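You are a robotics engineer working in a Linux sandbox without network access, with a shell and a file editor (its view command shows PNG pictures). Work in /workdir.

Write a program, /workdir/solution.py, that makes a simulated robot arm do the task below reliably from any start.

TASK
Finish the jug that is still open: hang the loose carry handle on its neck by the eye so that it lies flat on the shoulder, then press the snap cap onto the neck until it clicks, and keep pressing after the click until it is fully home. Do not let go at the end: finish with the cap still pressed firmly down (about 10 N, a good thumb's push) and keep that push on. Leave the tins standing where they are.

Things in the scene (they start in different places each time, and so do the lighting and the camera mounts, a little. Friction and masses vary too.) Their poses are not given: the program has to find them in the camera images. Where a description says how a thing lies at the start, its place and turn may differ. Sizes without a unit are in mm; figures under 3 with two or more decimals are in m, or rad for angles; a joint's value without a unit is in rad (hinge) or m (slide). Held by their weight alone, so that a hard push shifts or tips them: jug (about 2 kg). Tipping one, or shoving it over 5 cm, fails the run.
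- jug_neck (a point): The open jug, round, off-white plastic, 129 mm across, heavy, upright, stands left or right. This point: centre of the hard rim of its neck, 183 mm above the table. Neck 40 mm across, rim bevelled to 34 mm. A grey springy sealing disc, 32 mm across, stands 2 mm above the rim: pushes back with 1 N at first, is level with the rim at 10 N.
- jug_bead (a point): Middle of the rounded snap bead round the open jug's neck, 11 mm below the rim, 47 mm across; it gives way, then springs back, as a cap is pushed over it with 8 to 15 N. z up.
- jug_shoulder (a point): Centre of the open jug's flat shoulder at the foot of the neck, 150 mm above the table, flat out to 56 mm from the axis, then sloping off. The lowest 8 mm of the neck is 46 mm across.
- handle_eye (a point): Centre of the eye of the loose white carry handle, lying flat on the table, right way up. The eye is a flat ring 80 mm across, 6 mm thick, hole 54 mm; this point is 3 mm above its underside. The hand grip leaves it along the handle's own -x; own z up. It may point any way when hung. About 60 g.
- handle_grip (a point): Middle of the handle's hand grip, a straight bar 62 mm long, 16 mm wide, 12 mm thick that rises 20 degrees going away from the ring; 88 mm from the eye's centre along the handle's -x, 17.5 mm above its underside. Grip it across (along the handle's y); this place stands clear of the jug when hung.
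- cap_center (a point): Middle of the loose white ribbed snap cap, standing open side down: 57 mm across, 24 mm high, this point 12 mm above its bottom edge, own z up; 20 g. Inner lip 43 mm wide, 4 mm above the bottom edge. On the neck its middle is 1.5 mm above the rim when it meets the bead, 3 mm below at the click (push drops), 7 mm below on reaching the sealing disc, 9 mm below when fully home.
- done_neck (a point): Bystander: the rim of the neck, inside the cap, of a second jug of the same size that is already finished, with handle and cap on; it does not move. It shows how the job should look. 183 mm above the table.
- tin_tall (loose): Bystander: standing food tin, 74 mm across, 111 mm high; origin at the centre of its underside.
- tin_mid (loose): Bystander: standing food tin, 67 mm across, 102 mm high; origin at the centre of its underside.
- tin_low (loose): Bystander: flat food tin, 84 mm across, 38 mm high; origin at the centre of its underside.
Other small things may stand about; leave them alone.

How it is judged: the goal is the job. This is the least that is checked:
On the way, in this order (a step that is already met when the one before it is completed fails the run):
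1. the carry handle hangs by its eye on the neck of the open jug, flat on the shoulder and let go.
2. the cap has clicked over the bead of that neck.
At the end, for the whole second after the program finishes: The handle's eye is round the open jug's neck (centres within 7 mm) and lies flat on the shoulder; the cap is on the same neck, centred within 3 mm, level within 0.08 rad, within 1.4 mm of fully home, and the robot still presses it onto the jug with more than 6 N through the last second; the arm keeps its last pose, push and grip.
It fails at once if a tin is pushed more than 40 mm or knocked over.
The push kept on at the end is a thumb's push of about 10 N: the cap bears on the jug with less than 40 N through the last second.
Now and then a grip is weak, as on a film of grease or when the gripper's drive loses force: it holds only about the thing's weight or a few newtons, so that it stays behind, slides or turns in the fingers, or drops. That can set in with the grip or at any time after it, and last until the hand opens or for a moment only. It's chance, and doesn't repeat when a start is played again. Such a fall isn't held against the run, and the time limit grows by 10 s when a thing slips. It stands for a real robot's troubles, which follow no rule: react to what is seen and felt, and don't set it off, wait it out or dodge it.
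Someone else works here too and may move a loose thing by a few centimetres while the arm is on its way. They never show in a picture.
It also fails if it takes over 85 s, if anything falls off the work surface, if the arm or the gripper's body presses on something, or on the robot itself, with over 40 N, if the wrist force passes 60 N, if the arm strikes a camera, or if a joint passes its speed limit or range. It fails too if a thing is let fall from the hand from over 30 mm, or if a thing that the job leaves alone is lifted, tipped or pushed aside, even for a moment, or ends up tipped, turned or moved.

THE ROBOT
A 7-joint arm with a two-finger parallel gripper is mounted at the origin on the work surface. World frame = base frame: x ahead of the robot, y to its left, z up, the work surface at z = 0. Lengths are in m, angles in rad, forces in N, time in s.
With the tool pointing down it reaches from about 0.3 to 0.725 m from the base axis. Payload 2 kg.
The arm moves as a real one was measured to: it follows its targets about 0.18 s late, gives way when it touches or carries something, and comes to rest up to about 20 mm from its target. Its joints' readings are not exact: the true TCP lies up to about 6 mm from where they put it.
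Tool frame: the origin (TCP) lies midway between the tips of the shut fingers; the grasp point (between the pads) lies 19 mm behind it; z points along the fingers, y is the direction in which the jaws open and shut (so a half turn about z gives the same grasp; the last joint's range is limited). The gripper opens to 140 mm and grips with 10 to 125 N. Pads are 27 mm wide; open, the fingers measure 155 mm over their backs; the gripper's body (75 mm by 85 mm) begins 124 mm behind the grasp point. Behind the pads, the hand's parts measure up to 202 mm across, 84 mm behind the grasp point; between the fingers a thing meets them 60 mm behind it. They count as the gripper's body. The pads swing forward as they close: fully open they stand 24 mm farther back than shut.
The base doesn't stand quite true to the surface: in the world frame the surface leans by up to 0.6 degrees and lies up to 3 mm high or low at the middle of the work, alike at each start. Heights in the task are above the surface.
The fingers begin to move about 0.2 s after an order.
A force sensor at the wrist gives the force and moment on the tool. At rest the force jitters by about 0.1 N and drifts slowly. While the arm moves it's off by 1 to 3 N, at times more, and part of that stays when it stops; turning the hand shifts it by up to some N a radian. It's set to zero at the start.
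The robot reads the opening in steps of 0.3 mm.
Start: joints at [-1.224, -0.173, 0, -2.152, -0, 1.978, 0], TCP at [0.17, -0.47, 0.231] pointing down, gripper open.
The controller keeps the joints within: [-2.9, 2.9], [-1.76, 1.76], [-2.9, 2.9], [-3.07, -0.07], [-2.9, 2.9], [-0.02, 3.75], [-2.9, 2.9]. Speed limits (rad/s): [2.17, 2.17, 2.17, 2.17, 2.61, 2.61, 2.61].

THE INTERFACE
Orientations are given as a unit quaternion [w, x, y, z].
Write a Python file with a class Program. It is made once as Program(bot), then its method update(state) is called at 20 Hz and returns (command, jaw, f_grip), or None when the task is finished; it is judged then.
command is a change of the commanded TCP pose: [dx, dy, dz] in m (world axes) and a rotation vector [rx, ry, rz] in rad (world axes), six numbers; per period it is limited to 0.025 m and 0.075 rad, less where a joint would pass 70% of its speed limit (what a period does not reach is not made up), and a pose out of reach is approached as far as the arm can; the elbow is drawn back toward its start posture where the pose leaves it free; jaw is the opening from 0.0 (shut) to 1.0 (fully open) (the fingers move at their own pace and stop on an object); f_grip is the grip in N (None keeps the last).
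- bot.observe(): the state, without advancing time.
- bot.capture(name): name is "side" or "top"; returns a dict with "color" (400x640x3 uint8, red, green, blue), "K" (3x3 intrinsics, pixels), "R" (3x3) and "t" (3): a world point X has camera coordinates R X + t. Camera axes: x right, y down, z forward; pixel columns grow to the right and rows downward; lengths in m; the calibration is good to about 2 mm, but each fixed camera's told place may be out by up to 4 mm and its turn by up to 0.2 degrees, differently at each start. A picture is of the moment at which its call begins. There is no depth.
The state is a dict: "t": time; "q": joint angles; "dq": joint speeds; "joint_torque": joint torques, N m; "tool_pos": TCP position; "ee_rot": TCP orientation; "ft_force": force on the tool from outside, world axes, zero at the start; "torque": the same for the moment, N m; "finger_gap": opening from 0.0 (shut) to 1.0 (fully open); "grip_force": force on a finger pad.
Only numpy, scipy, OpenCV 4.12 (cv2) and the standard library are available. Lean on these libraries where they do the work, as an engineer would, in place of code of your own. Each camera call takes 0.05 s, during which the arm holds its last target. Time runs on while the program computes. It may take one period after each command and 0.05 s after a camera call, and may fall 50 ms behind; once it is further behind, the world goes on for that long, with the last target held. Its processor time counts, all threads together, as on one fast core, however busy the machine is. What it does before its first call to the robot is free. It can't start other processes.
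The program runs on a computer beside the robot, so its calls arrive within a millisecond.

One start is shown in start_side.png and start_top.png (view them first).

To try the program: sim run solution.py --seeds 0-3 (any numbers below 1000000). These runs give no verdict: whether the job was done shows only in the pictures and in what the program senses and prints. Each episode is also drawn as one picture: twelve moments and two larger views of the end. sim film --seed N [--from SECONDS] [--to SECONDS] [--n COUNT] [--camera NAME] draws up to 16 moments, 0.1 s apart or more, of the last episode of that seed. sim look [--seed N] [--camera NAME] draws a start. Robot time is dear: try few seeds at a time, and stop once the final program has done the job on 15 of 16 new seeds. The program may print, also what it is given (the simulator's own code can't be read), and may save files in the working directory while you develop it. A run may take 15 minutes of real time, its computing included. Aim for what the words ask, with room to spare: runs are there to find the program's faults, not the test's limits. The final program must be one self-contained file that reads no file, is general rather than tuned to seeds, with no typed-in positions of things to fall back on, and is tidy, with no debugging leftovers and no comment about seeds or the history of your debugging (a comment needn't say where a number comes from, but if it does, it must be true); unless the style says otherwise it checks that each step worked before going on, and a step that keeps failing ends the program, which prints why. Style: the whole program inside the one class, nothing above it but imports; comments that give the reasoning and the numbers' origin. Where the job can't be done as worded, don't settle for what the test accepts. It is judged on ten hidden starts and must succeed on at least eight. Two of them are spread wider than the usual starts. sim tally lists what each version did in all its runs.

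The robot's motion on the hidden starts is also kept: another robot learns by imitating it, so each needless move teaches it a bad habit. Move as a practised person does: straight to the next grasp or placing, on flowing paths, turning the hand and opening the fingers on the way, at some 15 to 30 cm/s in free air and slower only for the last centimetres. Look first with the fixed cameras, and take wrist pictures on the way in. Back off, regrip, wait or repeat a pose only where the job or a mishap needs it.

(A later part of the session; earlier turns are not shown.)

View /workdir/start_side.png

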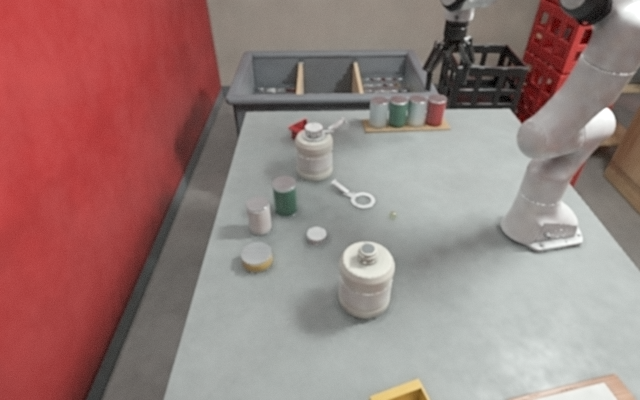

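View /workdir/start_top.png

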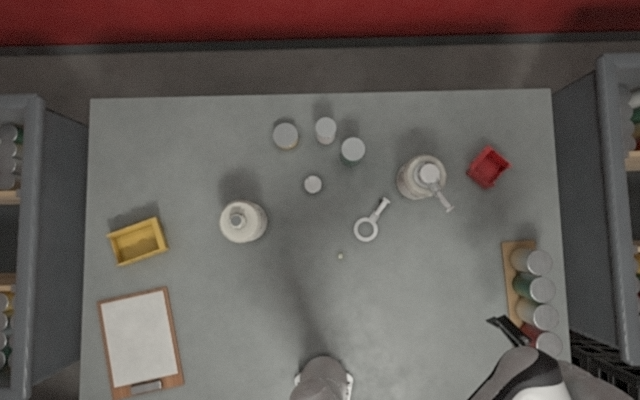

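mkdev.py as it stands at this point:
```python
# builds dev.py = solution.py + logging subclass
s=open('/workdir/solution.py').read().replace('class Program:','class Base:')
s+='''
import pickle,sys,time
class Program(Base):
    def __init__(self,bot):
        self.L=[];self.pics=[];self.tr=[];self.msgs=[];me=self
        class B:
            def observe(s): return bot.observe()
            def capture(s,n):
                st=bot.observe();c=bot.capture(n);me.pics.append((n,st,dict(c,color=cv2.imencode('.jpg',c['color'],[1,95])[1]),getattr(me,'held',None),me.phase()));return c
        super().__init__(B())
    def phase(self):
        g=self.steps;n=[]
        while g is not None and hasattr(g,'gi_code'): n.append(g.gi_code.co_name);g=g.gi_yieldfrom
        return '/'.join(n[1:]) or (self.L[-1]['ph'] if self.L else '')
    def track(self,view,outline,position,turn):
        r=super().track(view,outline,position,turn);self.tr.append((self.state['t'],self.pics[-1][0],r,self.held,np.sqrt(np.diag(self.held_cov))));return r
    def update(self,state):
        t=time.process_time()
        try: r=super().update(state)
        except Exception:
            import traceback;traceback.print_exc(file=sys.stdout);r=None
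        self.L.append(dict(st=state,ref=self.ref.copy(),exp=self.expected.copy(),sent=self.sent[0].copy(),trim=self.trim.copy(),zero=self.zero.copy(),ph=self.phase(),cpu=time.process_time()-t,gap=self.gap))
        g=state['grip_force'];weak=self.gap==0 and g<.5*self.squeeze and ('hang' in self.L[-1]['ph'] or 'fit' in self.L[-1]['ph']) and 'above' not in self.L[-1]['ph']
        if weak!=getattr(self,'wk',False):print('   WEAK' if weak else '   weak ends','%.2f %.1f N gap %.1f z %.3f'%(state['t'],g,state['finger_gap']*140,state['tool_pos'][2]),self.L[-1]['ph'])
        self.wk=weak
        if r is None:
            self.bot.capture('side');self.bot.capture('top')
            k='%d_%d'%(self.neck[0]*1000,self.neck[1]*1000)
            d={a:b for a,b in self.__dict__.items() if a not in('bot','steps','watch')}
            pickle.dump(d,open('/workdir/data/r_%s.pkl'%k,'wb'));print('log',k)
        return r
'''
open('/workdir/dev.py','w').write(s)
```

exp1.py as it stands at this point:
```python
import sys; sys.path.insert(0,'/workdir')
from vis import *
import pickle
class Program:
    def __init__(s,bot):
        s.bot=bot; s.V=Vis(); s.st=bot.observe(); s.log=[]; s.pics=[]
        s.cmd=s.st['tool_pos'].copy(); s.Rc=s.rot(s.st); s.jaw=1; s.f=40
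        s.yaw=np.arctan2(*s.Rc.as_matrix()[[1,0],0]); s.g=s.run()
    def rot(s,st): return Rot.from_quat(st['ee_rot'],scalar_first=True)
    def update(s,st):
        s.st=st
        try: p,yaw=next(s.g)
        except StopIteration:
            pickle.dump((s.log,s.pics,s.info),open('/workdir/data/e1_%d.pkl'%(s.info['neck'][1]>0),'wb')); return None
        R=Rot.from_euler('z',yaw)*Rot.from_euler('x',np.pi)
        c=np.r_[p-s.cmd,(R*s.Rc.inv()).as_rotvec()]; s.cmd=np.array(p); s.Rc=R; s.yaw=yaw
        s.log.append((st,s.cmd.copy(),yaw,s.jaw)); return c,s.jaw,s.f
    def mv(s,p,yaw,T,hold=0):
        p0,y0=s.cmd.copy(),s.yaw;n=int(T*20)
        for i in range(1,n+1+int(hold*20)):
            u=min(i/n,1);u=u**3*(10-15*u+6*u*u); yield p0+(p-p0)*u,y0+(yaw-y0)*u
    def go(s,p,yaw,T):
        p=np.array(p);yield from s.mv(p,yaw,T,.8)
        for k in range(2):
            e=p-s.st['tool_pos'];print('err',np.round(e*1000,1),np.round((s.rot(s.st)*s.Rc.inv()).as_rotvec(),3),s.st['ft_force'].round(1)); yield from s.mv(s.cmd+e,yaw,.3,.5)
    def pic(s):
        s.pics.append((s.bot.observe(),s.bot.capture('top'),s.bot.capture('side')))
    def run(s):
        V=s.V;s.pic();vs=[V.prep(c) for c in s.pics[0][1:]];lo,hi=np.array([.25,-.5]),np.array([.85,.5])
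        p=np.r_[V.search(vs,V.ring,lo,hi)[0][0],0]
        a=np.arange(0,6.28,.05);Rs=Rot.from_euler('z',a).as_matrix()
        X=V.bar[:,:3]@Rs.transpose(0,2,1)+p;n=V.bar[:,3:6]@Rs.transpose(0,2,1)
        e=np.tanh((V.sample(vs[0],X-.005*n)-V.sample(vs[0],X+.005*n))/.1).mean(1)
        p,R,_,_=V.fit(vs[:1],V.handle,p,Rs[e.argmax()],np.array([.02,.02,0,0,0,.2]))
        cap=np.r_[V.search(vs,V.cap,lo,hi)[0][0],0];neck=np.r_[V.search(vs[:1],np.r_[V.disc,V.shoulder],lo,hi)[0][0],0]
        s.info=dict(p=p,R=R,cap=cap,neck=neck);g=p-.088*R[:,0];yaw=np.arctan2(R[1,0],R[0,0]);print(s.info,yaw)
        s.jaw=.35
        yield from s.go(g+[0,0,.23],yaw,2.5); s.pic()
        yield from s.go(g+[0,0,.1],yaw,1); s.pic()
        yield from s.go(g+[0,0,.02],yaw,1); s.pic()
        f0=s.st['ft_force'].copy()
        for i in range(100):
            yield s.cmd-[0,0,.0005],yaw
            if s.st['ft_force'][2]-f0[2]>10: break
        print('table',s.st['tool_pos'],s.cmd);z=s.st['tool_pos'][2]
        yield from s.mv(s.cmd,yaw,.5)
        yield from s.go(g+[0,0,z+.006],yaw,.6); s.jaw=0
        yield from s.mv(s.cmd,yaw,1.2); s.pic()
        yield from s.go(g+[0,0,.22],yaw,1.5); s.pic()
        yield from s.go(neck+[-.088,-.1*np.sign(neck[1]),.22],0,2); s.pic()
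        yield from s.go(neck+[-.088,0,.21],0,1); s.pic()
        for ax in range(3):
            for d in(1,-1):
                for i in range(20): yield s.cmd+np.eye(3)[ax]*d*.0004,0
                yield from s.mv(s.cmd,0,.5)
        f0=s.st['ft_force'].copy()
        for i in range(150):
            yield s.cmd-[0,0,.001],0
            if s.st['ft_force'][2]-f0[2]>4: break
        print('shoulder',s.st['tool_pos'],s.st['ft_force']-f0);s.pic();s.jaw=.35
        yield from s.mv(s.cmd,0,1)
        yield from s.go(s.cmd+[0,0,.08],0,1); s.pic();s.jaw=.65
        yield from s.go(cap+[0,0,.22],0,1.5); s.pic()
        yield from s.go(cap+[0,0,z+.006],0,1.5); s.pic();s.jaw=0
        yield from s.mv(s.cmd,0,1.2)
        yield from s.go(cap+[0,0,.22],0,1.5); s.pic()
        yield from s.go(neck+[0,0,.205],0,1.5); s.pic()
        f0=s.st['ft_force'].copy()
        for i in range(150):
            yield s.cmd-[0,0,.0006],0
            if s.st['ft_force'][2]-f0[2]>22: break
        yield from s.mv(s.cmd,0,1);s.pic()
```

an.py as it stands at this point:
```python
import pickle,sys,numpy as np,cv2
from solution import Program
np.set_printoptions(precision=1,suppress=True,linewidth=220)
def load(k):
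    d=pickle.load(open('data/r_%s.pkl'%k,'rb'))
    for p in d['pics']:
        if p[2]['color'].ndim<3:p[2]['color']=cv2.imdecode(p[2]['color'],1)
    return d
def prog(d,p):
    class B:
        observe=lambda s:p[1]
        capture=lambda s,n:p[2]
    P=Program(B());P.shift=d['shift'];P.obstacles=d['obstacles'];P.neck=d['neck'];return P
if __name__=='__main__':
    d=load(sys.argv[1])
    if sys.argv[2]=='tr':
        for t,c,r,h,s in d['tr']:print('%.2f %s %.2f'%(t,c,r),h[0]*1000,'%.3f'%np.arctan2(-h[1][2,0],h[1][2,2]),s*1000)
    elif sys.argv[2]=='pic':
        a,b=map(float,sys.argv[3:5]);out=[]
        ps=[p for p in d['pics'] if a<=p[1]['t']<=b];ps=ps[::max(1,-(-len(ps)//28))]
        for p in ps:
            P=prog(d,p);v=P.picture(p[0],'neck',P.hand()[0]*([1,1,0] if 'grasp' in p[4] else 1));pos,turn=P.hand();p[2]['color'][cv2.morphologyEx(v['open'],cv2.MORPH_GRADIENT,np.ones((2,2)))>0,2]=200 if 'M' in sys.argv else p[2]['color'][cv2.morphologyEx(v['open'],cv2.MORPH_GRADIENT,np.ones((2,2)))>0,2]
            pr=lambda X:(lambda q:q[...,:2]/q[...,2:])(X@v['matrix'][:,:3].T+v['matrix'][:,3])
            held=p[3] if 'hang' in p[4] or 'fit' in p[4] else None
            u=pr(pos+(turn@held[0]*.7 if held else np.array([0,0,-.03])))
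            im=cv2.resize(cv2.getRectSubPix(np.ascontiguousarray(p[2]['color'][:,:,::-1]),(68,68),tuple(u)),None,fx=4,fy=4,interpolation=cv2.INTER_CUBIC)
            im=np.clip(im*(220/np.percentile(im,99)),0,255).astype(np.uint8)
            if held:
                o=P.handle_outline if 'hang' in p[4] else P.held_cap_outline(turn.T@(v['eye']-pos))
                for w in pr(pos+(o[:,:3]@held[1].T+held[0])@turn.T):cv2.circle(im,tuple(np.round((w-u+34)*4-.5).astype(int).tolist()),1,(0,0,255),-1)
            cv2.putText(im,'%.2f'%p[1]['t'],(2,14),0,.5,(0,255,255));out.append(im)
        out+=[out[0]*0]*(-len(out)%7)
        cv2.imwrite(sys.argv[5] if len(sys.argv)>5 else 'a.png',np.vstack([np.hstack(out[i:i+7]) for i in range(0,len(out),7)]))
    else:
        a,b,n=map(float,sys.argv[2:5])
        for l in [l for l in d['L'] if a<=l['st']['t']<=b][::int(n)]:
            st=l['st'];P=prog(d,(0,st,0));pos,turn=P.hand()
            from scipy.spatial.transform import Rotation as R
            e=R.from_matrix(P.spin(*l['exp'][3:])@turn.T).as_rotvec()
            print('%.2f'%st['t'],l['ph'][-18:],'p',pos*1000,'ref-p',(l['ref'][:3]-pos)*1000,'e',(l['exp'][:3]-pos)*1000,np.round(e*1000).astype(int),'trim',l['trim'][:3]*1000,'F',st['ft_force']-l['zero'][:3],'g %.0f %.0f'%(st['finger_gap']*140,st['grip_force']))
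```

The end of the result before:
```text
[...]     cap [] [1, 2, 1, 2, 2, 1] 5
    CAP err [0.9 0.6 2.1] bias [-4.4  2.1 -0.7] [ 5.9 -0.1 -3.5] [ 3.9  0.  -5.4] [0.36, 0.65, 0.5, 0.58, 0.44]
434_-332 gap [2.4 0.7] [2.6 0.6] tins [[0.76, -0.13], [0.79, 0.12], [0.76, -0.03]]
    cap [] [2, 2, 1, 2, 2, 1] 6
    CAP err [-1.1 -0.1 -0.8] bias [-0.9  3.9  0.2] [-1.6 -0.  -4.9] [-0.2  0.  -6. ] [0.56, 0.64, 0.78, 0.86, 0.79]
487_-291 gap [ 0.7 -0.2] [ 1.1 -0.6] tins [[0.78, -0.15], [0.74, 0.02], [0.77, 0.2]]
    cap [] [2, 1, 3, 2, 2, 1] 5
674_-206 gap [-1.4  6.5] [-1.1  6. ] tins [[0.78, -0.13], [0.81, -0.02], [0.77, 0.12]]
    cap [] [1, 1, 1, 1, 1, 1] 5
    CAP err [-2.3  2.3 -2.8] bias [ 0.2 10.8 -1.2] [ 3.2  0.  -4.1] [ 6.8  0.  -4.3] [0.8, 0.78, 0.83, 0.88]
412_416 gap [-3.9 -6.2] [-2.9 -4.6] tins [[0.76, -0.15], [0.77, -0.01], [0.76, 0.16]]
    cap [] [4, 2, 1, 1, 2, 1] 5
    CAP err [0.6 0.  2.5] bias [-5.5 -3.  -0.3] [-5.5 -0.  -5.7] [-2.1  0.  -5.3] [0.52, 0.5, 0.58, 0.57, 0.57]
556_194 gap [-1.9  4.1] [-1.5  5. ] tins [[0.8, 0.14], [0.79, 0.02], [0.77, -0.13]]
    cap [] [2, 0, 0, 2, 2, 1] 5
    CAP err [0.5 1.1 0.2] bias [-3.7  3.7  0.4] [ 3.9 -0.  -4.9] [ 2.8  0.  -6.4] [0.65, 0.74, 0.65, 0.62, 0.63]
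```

```bash
cd /workdir; python3 - <<'E'
m=open('mkdev.py').read()
a=m.index("    def track(");b=m.index("    def update(")
m=m[:a]+'''    def track(self,view,outline):
        r=super().track(view,outline);self.tr.append((self.state['t'],self.pics[-1][0],r,self.held,np.sqrt(np.diag(self.cov)),self.bias.copy()));return r
'''+m[b:]
m=m.replace("getattr(me,'held',None),me.phase())","(me.held[0]+me.hand()[1].T@me.bias,me.held[1]),me.phase())")
m=m.replace("k='%d_%d'%(self.neck[0]*1000,self.neck[1]*1000)","k='%d_%d'%(self.neck[0]*1000,self.neck[1]*1000)+TAG")
m=m.replace("        if r is None:\n            self.bot","        if r is not None: r=inject(self,r)\n        if r is None:\n            self.bot")
m=m.replace("open('/workdir/dev.py','w').write(s)","import sys\ns+=open(sys.argv[1]).read() if len(sys.argv)>1 else 'TAG=\"\"\\ndef inject(self,r):return r\\n'\nopen('/workdir/dev.py','w').write(s)")
open('mkdev.py','w').write(m)
a=open('an.py').read()
a=a.replace("P.shift=d['shift'];P.obstacles=d['obstacles'];","P.shifts=d.get('shifts');P.jugs=d.get('jugs');P.tins=d.get('tins');")
a=a.replace("P.picture(p[0],'neck',","P.view(P.shoot(p[0]),'neck',").replace("P.held_cap_outline(turn.T@(v['eye']-pos))","P.cap_outline(turn.T@(v['eye']-pos),0)")
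a=a.replace("for t,c,r,h,s in d['tr']:print('%.2f %s %.2f'%(t,c,r),","for t,c,r,h,s,b in d['tr']:print('%.2f %s %.2f'%(t,c,r),b*1000,")
open('an.py','w').write(a)
E
python3 mkdev.py; rm data/e1*; sim run dev.py --seeds 5 | grep -v drawn;sim run dev.py --seeds 9 | grep -v drawn; sim run dev.py --seeds 11-18 | grep -v drawn
```

```text
seed 5: ran (22.9 s)
  peaks (forces smoothed over 0.04 s; joint_speed as a share of its limit): {'wrist_N': 18.43, 'joint_speed': 0.56}
  printed:
     11.2 s  handle on the shoulder -1.9 [0. 0. 0.]
     20.8 s  firm True click 8.8 -10.2
     21.5 s  cap home and held with 11.5 N
    log 487_-291
1 run
seed 9: ran (21.88 s, 0.13 s of it while the program computed)
  peaks (forces smoothed over 0.04 s; joint_speed as a share of its limit): {'wrist_N': 17.4, 'joint_speed': 0.52}; upsets: ['handle was moved 22 mm at 1.9 s']
  printed:
      2.0 s  the handle has moved by 22 mm
       WEAK 4.53 24.4 N gap 14.7 z 0.011 hang_handle/travel
       weak ends 4.58 55.5 N gap 13.0 z 0.015 hang_handle/travel
      9.5 s  handle on the shoulder -2.2 [0. 0. 0.]
     19.6 s  firm True click 8.7 -14.1
     20.5 s  cap home and held with 11.4 N
    log 674_-206
1 run
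seed 11: ran (21.22 s, 0.07 s of it while the program computed)
  peaks (forces smoothed over 0.04 s; joint_speed as a share of its limit): {'wrist_N': 19.25, 'joint_speed': 0.32}
  printed:
      9.4 s  handle on the shoulder 1.8 [0. 0. 0.]
       WEAK 14.22 11.7 N gap 56.3 z 0.010 fit_cap/travel
       weak ends 17.37 65.0 N gap 53.6 z 0.177 fit_cap/push_until
     19.0 s  firm True click 8.6 -9.5
     19.8 s  cap home and held with 11.4 N
    log 591_219
seed 12: ran (23.77 s, 0.07 s of it while the program computed)
  peaks (forces smoothed over 0.04 s; joint_speed as a share of its limit): {'wrist_N': 17.98, 'joint_speed': 0.48}
  printed:
     11.1 s  handle on the shoulder -1.4 [0. 0. 0.]
     21.5 s  firm True click 8.7 -11.9
     22.4 s  cap home and held with 11.4 N
    log 623_-245
seed 13: ran (22.05 s)
  peaks (forces smoothed over 0.04 s; joint_speed as a share of its limit): {'wrist_N': 19.73, 'joint_speed': 0.36}; upsets: ['handle was moved 32 mm at 1.9 s']
  printed:
      2.0 s  the handle has moved by 32 mm
     10.2 s  handle on the shoulder -1.5 [0. 0. 0.]
     19.9 s  firm True click 8.7 -10.5
     20.6 s  cap home and held with 11.4 N
    log 527_-353
seed 14: ran (22.85 s)
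  peaks (forces smoothed over 0.04 s; joint_speed as a share of its limit): {'wrist_N': 17.87, 'joint_speed': 0.54}
  printed:
     10.9 s  handle on the shoulder -1.7 [0. 0. 0.]
     20.6 s  firm True click 8.6 -11.9
     21.4 s  cap home and held with 11.4 N
    log 636_-231
seed 15: ran (22.05 s, 0.05 s of it while the program computed)
  peaks (forces smoothed over 0.04 s; joint_speed as a share of its limit): {'wrist_N': 17.84, 'joint_speed': 0.38}
  printed:
     10.0 s  handle on the shoulder 2.6 [0. 0. 0.]
     19.9 s  firm True click 8.8 -9.4
     20.6 s  cap home and held with 11.4 N
    log 524_296
seed 16: ran (37.76 s, 0.06 s of it while the program computed)
  peaks (forces smoothed over 0.04 s; joint_speed as a share of its limit): {'wrist_N': 17.34, 'joint_speed': 0.51}; upsets: ['handle was moved 20 mm at 3.5 s']
  printed:
      9.4 s  the handle has turned in the fingers, to -0.67 rad
      9.4 s  the handle has not reached the shoulder: turned
     10.3 s  the handle has turned in the fingers, to -0.15 rad
     14.6 s  handle [ 6.81828744e-01 -5.57533067e-01 -6.96432624e-10 -1.35688850e+00] 0.38348081707954407 1.0
     14.6 s  handle [ 4.12405404e-01 -4.80990759e-01  2.87975358e-08  6.29542809e-01] 0.41949352622032166 1.7638888359069824
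     16.5 s  handle [ 6.46119787e-01  1.67508530e-01 -2.13927073e-09  2.29282356e+00] 1.2584269046783447 1.2638888359069824
     25.9 s  handle on the shoulder 2.5 [0. 0. 0.]
     35.7 s  firm True click 8.8 -10.4
     36.4 s  cap home and held with 11.5 N
    log 449_-265
seed 17: ran (24.12 s, 0.07 s of it while the program computed)
  peaks (forces smoothed over 0.04 s; joint_speed as a share of its limit): {'wrist_N': 18.42, 'joint_speed': 0.38}
  printed:
       WEAK 6.02 23.9 N gap 15.0 z 0.011 hang_handle/travel
       weak ends 6.07 55.5 N gap 13.3 z 0.015 hang_handle/travel
     11.2 s  handle on the shoulder 3.4 [0. 0. 0.]
     21.9 s  firm True click 8.6 -8.6
     22.7 s  cap home and held with 11.5 N
    log 593_328
seed 18: ran (66.2 s, 0.05 s of it while the program computed)
  peaks (forces smoothed over 0.04 s; joint_speed as a share of its limit): {'wrist_N': 17.85, 'joint_speed': 0.55}; upsets: ['handle was moved 35 mm at 2.3 s']
  printed:
      2.5 s  the handle has moved by 35 mm
      7.5 s  the handle has turned in the fingers, to 0.17 rad
      7.8 s  the handle has turned in the fingers, to -0.75 rad
      7.8 s  the handle has not reached the shoulder: turned
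      7.9 s  the handle has turned in the fingers, to 0.25 rad
     12.6 s  handle [ 8.39742843e-01 -1.08095909e-01  1.87127621e-09 -1.34572164e+00] 0.49451500177383423 2.0
     12.6 s  handle [ 5.96684151e-01  2.74424175e-03  3.16265974e-09 -1.92273815e+00] 1.4233872890472412 1.4305555820465088
     18.2 s  the handle has turned in the fingers, to -0.68 rad
     18.2 s  the handle has not reached the shoulder: turned
     18.4 s  the handle has turned in the fingers, to 0.06 rad
     22.8 s  handle [ 5.98752888e-01  2.36265145e-03 -3.80898168e-10 -7.98878395e-02] 1.1674320697784424 1.6388888359069824
     27.5 s  missed the handle: the jaws closed to 0 mm
     28.9 s  handle [ 8.39249813e-01 -1.08263561e-01  2.57647139e-09 -1.30144364e+00] 0.4541153907775879 2.0
     28.9 s  handle [ 5.99177653e-01  3.47031110e-03  1.74590557e-09 -1.89113171e+00] 1.3395006656646729 1.3472222089767456
     36.0 s  the handle has turned in the fingers, to -0.69 rad
     36.0 s  the handle has not reached the shoulder: turned
     36.1 s  the handle has turned in the fingers, to 0.05 rad
     40.5 s  handle [ 6.00271723e-01  2.71208118e-03 -1.97383832e-10 -2.63430292e+00] 1.1996533870697021 1.5277777910232544
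     42.2 s  the handle has moved by 0 mm
     53.1 s  handle on the shoulder -4.2 [0. 0. 0.]
       WEAK 58.65 18.9 N gap 56.6 z 0.008 fit_cap/travel
       weak ends 62.20 45.6 N gap 54.6 z 0.180 fit_cap/push_until
     64.0 s  firm True click 7.4 -13.8
     64.8 s  cap home and held with 11.4 N
    log 481_-360
8 run
```

```bash
cd /workdir; python3 an.py 481_-360 pic 5.5 8.3 a.png M; python3 an.py 449_-265 pic 7.5 10.5 b.png M;  python3 an.py 481_-360 tr | head -20; python3 an.py 591_219 13.8 14.6 1;python3 an.py 591_219 14.6 17.6 5; python3 an.py 481_-360 58.3 64.9 4
```

View /workdir/a.png

View /workdir/b.png

```text
5.35 top 0.58 [-3.1  1.2 -0. ] [88.8 -0.  -5.7] 0.000 [ 2.   4.7  3.   5.1  0.5  3.9  5.  20.8  5. ]
5.55 side 0.05 [-3.1  1.2 -0. ] [88.8 -0.  -5.7] 0.000 [ 2.1  4.8  3.1  5.1  0.5  4.   5.  21.7  5. ]
5.75 top 0.62 [-3.3  1.6 -0. ] [88.5 -0.  -5.8] 0.000 [ 1.9  4.8  3.1  5.1  0.5  4.   5.  22.4  5. ]
5.95 side 0.06 [-3.3  1.6 -0. ] [88.5 -0.  -5.8] 0.000 [ 2.   4.8  3.2  5.1  0.5  4.   5.  23.2  5. ]
6.15 top 0.52 [-2.2  3.6 -0. ] [90.  -0.  -6.1] 0.001 [ 1.3  4.1  3.2  4.2  0.5  4.   5.  23.9  5. ]
6.35 side 0.02 [-2.2  3.6 -0. ] [90.  -0.  -6.1] 0.001 [ 1.4  4.2  3.2  4.2  0.5  4.1  5.  24.6  5. ]
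6.55 top 0.17 [-2.2  3.6 -0. ] [90.  -0.  -6.1] 0.001 [ 1.6  4.3  3.3  4.2  0.5  4.1  5.  25.4  5. ]
6.75 side 0.44 [-2.2  3.5 -0.6] [89.5  0.  -8.6] 0.011 [ 0.9  2.8  3.3  2.5  0.5  3.5  5.  22.6  5. ]
6.95 top 0.00 [-2.2  3.5 -0.6] [89.5  0.  -8.6] 0.011 [ 1.2  2.9  3.3  2.5  0.5  3.5  5.  23.4  5. ]
7.15 side 0.64 [-2.4  3.5 -1. ] [89.1  0.  -9.7] 0.022 [ 1.2  2.6  3.3  2.1  0.5  3.4  4.9 18.   5. ]
7.35 top 0.27 [-2.4  3.5 -1. ] [89.1  0.  -9.7] 0.022 [ 1.4  2.7  3.4  2.1  0.5  3.5  4.9 19.   5. ]
7.55 side 0.99 [-2.2  3.5 -0.9] [ 87.3   0.  -21.8] 0.201 [ 1.5  2.8  3.4  2.1  0.5  3.6  4.8 21.9  5. ]
7.75 top 0.46 [-2.3  3.9 -0.9] [75.3  0.  62.9] -0.750 [ 1.7  1.8  3.4  2.3  0.5  5.3  4.8 50.1  5. ]
7.90 side 1.00 [-2.3  4.1 -0.8] [ 86.8   0.1 -23.1] 0.204 [ 1.8  1.8  3.5  2.1  0.5  3.6  4.7 23.9  5. ]
8.10 top 0.70 [-2.5  5.3 -0.9] [ 86.9   0.1 -22.6] 0.205 [ 1.9  1.2  3.5  2.   0.5  3.6  4.7 23.5  5. ]
8.30 side 1.00 [-2.9  5.4 -0.8] [ 87.1   0.1 -22.1] 0.198 [ 1.9  1.4  3.5  2.   0.5  3.5  4.6 17.5  5. ]
8.50 top 0.84 [-2.4  6.2 -0.8] [ 86.8   0.1 -21.7] 0.195 [ 1.8  1.1  3.5  2.   0.5  3.6  4.6 17.9  5. ]
8.70 side 0.89 [-2.5  6.2 -0.5] [ 87.2   0.1 -21. ] 0.184 [ 1.7  1.3  3.5  1.9  0.5  3.5  4.5 15.8  5. ]
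8.90 top 0.62 [-2.4  6.2 -0.5] [ 87.2   0.1 -20.9] 0.183 [ 1.5  1.3  3.6  1.8  0.5  3.6  4.5 16.7  5. ]
9.10 side 0.74 [-2.5  6.2 -0.2] [ 87.4   0.1 -20.4] 0.176 [ 1.4  1.5  3.6  1.7  0.5  3.6  4.5 13.8  5. ]
13.82 pick_cap/grasp p [513.7  38.    3.4] ref-p [-0.3  0.4  0.6] e [-0.3  0.4  0.8] [ 2 -2  2] trim [ 0.2  0.6 -0.3] F [-0.   0.1 -0.2] g 80 0
13.87 pick_cap/grasp p [513.7  38.    3.4] ref-p [-0.3  0.4  0.6] e [-0.3  0.4  0.7] [ 2 -2  2] trim [ 0.2  0.6 -0.3] F [0.1 0.2 0.1] g 68 0
13.92 pick_cap/grasp p [513.7  38.1   3.5] ref-p [-0.3  0.3  0.5] e [-0.3  0.3  0.6] [ 1 -2  1] trim [ 0.2  0.7 -0.2] F [-7.5 -0.  34.5] g 56 29
13.97 fit_cap/travel p [515.2  38.4   5.8] ref-p [-1.8  0.   1. ] e [-1.8  0.  -1.7] [1 3 1] trim [ 0.   0.7 -0.4] F [0.4 0.3 0.7] g 54 62
14.02 fit_cap/travel p [515.7  38.5   6.9] ref-p [-2.3 -0.1  4.4] e [-2.3 -0.1 -2.5] [0 5 1] trim [-0.2  0.6 -0.6] F [0.3 0.5 0.8] g 54 62
14.07 fit_cap/travel p [515.8  38.5   7.1] ref-p [-2.4 -0.1 10.4] e [-2.4 -0.1 -1.5] [0 5 1] trim [-0.3  0.6 -0.7] F [-0.2  0.2  0.1] g 54 62
14.12 fit_cap/travel p [515.8  38.6   7.3] ref-p [-2.5 -0.2 18.2] e [-2.5 -0.2  0.6] [0 5 1] trim [-0.4  0.6 -0.6] F [ 0.2  0.4 -0.6] g 54 61
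14.22 fit_cap/travel p [513.9  38.6  10.3] ref-p [-0.6 -0.2 24.9] e [-0.5 -0.2  5.2] [0 0 1] trim [-0.4  0.6 -0.6] F [-0.2  0.1 -1.4] g 56 12
14.27 fit_cap/travel p [512.8  38.8  13.7] ref-p [ 0.4 -0.2 33. ] e [ 0.6 -0.3  6.3] [-1 -2  1] trim [-0.4  0.6 -0.5] F [ 0.1  0.2 -1.2] g 57 6
14.32 fit_cap/travel p [512.   38.9  18.4] ref-p [ 1.2 -0.1 41.5] e [ 1.3 -0.5  7.6] [-1 -5  1] trim [-0.4  0.6 -0.5] F [-0.2 -0.  -1.9] g 57 5
14.42 fit_cap/travel p [511.7  39.1  32.9] ref-p [ 1.6  0.1 41.9] e [ 1.6 -0.5  8.4] [ -1 -10  -2] trim [-0.4  0.6 -0.5] F [-0.3  0.6 -1. ] g 57 5
14.47 fit_cap/travel p [512.5  39.3  42.2] ref-p [ 1.   0.6 49. ] e [ 0.8 -0.6  7.2] [ -1 -10  -3] trim [-0.4  0.6 -0.5] F [-0.2  0.4 -0.9] g 57 5
14.52 fit_cap/travel p [513.2  39.6  52.2] ref-p [ 0.8  1.5 55.3] e [ 0.1 -0.7  6.9] [-1 -9 -4] trim [-0.4  0.6 -0.5] F [ 0.3 -0.8 -1.1] g 57 5
14.62 fit_cap/travel p [513.6  40.6  75.6] ref-p [ 1.3  2.3 47.8] e [ 0.  -0.8  6. ] [ -2 -12  -6] trim [-0.4  0.6 -0.5] F [ 1.   0.7 -0.8] g 57 5
14.92 fit_cap/travel p [516.   50.6 150.8] ref-p [ 8.1 11.9 32.4] e [ 1.7 -1.7 -4.4] [-6 -2 -7] trim [-0.4  0.6 -0.5] F [0.6 0.1 0.6] g 57 5
15.27 fit_cap/travel p [524.7  76.  200.5] ref-p [17.5 24.8 17.6] e [ 5.9  0.3 -2.8] [-5  4 -5] trim [-0.3  0.6 -0.5] F [-0.8 -0.1  0.1] g 57 5
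15.62 fit_cap/travel p [547.2 127.7 230.5] ref-p [24.2 34.1  8. ] e [ 8.6  1.4 -1.7] [-5  4 -4] trim [-0.2  0.6 -0.5] F [0.1 0.2 0.5] g 57 5
15.92 fit_cap/travel p [572.4 181.4 240.9] ref-p [20.  23.8 -1.7] e [ 7.1 -2.9 -1.4] [-2  4 -7] trim [-0.1  0.6 -0.6] F [ 0.1  0.  -0. ] g 57 5
16.27 fit_cap/travel p [592.5 213.6 232.2] ref-p [ 6.3  4.7 -9.9] e [ 3.2 -1.8  1.2] [ 0  0 -6] trim [ 0.6  0.3 -0.5] F [ 0.7  0.  -0.3] g 57 5
16.62 fit_cap/lower p [600.4 219.4 210.9] ref-p [-1.5 -0.7 -9.3] e [-1.7 -1.1  1.1] [-2 -2 -3] trim [ 0.8  0.1 -0.2] F [ 0.   0.4 -0.6] g 57 5
16.87 fit_cap/lower p [600.3 219.6 196.8] ref-p [-1.3 -0.9 -9.3] e [-1.3 -0.9  0.9] [-3 -1 -3] trim [ 0.2 -0.3  0.2] F [0.6 0.2 0.4] g 57 5
17.12 fit_cap/lower p [599.1 218.5 185.4] ref-p [-0.2  0.2 -6.9] e [-0.2  0.1  0.1] [-2 -1 -2] trim [ 0.  -0.4  0.3] F [ 0.  -0.4 -0.1] g 57 5
17.37 fit_cap/push_until p [599.2 219.4 177.3] ref-p [-0.3 -0.6 -4.9] e [-0.2 -0.7 -0. ] [-2  0 -3] trim [ 0.  -0.4  0.4] F [-1.3  1.7  3.3] g 54 65
58.30 pick_cap/grasp p [455.4 131.4   3.1] ref-p [-0.  -0.3  0.9] e [-0.  -0.3  1.1] [ 1 -3 -2] trim [ 2.8  1.3 -0. ] F [-0.3  0.  -0.4] g 80 0
58.50 fit_cap/travel p [457.3 131.9   6.4] ref-p [-2.  -0.8  4.8] e [-2.  -0.7 -2. ] [0 4 1] trim [ 2.5  1.2 -0.1] F [-0.4  0.1  0.3] g 54 60
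58.70 fit_cap/travel p [455.2 131.6  10.6] ref-p [ 0.6 -6.2 31.3] e [ 0.2 -1.1  6.1] [-1 -1  2] trim [ 2.3  1.1 -0.1] F [-0.6 -0.3 -2.2] g 58 4
58.90 fit_cap/travel p [455.3 124.2  38.2] ref-p [  1.9 -22.8  32.3] e [ 0.6 -2.3  5.1] [  3 -11  -5] trim [2.4 1.  0. ] F [ 0.5  1.8 -0.5] g 58 3
59.10 fit_cap/travel p [457.5  96.8  70.8] ref-p [  2.8 -46.   33.2] e [ 0.2 -2.1  2.2] [  5  -7 -17] trim [2.4 1.  0. ] F [-0.6  1.8 -0.4] g 58 3
59.30 fit_cap/travel p [458.2  43.  103. ] ref-p [  5.7 -50.8  31.2] e [2.4 3.  2.1] [  4  -7 -22] trim [2.4 1.  0. ] F [-0.3  0.1 -0.8] g 58 3
59.50 fit_cap/travel p [462.8 -14.8 136. ] ref-p [  4.7 -52.8  25.9] e [ 1.3  3.6 -0.8] [ -3  -1 -18] trim [2.4 1.  0. ] F [ 0.7  0.5 -0.1] g 58 3
59.70 fit_cap/travel p [465.1 -72.4 163.8] ref-p [  6.1 -55.6  24.2] e [ 2.6  1.7 -0.9] [  1   2 -17] trim [2.4 1.  0. ] F [ 0.4 -0.3  0.4] g 58 3
59.90 fit_cap/travel p [ 466.  -130.7  190.2] ref-p [  9.  -58.5  22.3] e [ 5.4 -0.5 -1.3] [  1   5 -13] trim [2.4 1.  0. ] F [0.5 1.  0.4] g 58 3
60.10 fit_cap/travel p [ 468.3 -190.2  214.2] ref-p [ 10.3 -60.9  20.8] e [ 6.8 -2.1 -0.9] [  0   5 -11] trim [2.4 1.  0. ] F [0.8 0.5 0.5] g 58 3
60.40 fit_cap/travel p [ 471.4 -267.2  240.4] ref-p [ 10.  -39.7  10.9] e [ 8.2 -2.1  0. ] [-2  1 -8] trim [2.4 1.  0. ] F [ 1.8 -0.8  0.1] g 58 3
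60.65 fit_cap/travel p [ 475.2 -314.   252.3] ref-p [  7.8 -31.9   3. ] e [ 6.6 -2.5  0. ] [-8  1 -6] trim [2.5 1.  0. ] F [ 0.8 -2.7  0.5] g 58 3
60.90 fit_cap/travel p [ 478.3 -347.6  252.7] ref-p [  5.1 -16.8  -8.1] e [ 4.7 -1.2  0.1] [-9  1 -7] trim [2.8 0.9 0. ] F [ 0.3 -1.2  0.7] g 58 3
61.20 fit_cap/travel p [ 481.5 -364.9  237. ] ref-p [  1.6  -3.7 -16.6] e [ 1.8 -0.6 -0.3] [-9 -5  0] trim [3.3 0.7 0.1] F [ 1.4 -0.9 -0.4] g 58 3
61.45 fit_cap/lower p [ 483.9 -369.8  212.9] ref-p [-1.4  1.3 -6.9] e [-1.   1.6  4.9] [-3 -6  0] trim [3.1 1.  0.5] F [-0.1  0.1 -1.1] g 58 3
61.65 fit_cap/lower p [ 482.9 -369.   202.7] ref-p [-0.6  0.5 -9.4] e [-0.4  0.5  2.4] [-5 -6 -1] trim [3.1 1.1 1.5] F [0.2 0.1 0.2] g 58 3
61.85 fit_cap/lower p [ 482.3 -368.5  193.1] ref-p [-0.1 -0.  -8.8] e [ 0.  -0.   0.2] [-4 -2  0] trim [3.  1.2 1.7] F [ 0.3 -0.3 -0.3] g 58 3
62.05 fit_cap/lower p [ 481.9 -367.5  185. ] ref-p [ 0.4 -1.  -6.9] e [ 0.4 -1.  -0.5] [-5  0 -1] trim [3.1 1.  1.6] F [ 0.2 -0.4  0.3] g 58 3
62.25 fit_cap/push_until p [ 481.4 -367.7  179. ] ref-p [ 0.8 -0.8 -5.9] e [ 0.9 -0.8 -0.9] [-4 -1  0] trim [3.2 0.8 1.5] F [-1.4  0.2  3.3] g 54 63
62.45 fit_cap/push_until p [ 480.7 -368.   178.1] ref-p [  1.1  -0.3 -10. ] e [ 1.4 -0.5 -5.2] [-3 -2  1] trim [3.2 0.8 1.5] F [-1.4  0.9  6. ] g 54 63
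62.65 fit_cap/push_until p [ 480.7 -368.   177.7] ref-p [  0.4   0.1 -14.5] e [ 1.  -0.2 -9.8] [-4 -2  1] trim [3.2 0.8 1.5] F [-2.4  1.6  9.7] g 54 64
62.85 fit_cap/push_until p [ 480.5 -368.   177.1] ref-p [ -0.2   0.7 -19. ] e [  0.5   0.2 -14.2] [-3 -2  1] trim [3.2 0.8 1.5] F [-3.1  1.7 12.3] g 54 64
63.05 fit_cap/push_until p [ 478.8 -367.7  171.1] ref-p [  0.6   0.9 -17.8] e [  1.4   0.4 -13.2] [-2 -3  1] trim [3.2 0.8 1.5] F [-3.5  2.  11.6] g 54 64
63.25 fit_cap/push_until p [ 476.8 -367.1  166.6] ref-p [  1.7   0.7 -18.3] e [  2.6   0.3 -13.6] [-4 -5  1] trim [3.2 0.8 1.5] F [-2.2  0.4  1.3] g 54 63
63.45 fit_cap/push_until p [ 478.5 -367.9  163.8] ref-p [ -1.1   2.3 -19.3] e [ -0.1   1.7 -15.1] [2 4 1] trim [3.2 0.8 1.5] F [-3.1  1.5 10.1] g 54 64
63.65 fit_cap/push_until p [ 478.5 -367.9  163.6] ref-p [ -2.3   2.9 -23.8] e [ -1.2   2.3 -19.5] [2 6 1] trim [3.2 0.8 1.5] F [-4.   2.2 15.1] g 54 64
63.85 fit_cap/push_until p [ 478.6 -367.9  163.5] ref-p [ -3.5   3.6 -26.6] e [ -2.4   2.9 -23.5] [ 4 10  1] trim [3.2 0.8 1.5] F [-3.8  2.2 16.7] g 54 64
64.05 fit_cap/hold p [ 478.6 -367.9  163.4] ref-p [ -4.7   4.2 -26.4] e [ -3.6   3.6 -26.4] [ 6 15  1] trim [3.2 0.8 1.5] F [-3.9  2.1 17.4] g 54 64
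64.25 fit_cap/hold p [ 478.6 -367.9  163.5] ref-p [ -5.7   4.7 -21.3] e [ -4.8   4.2 -25.1] [ 7 17  1] trim [3.2 0.8 1.5] F [-2.5  1.2 14.1] g 54 64
64.45 fit_cap/hold p [ 478.6 -367.9  163.5] ref-p [ -6.4   5.1 -18.4] e [ -5.7   4.7 -21.4] [ 8 17  2] trim [3.2 0.8 1.5] F [-2.2  1.1 13.1] g 54 64
64.65 fit_cap/hold p [ 478.6 -367.9  163.6] ref-p [ -7.    5.4 -16.9] e [ -6.4   5.1 -18.6] [ 8 17  2] trim [3.2 0.8 1.5] F [-2.   0.9 11.9] g 54 64
```

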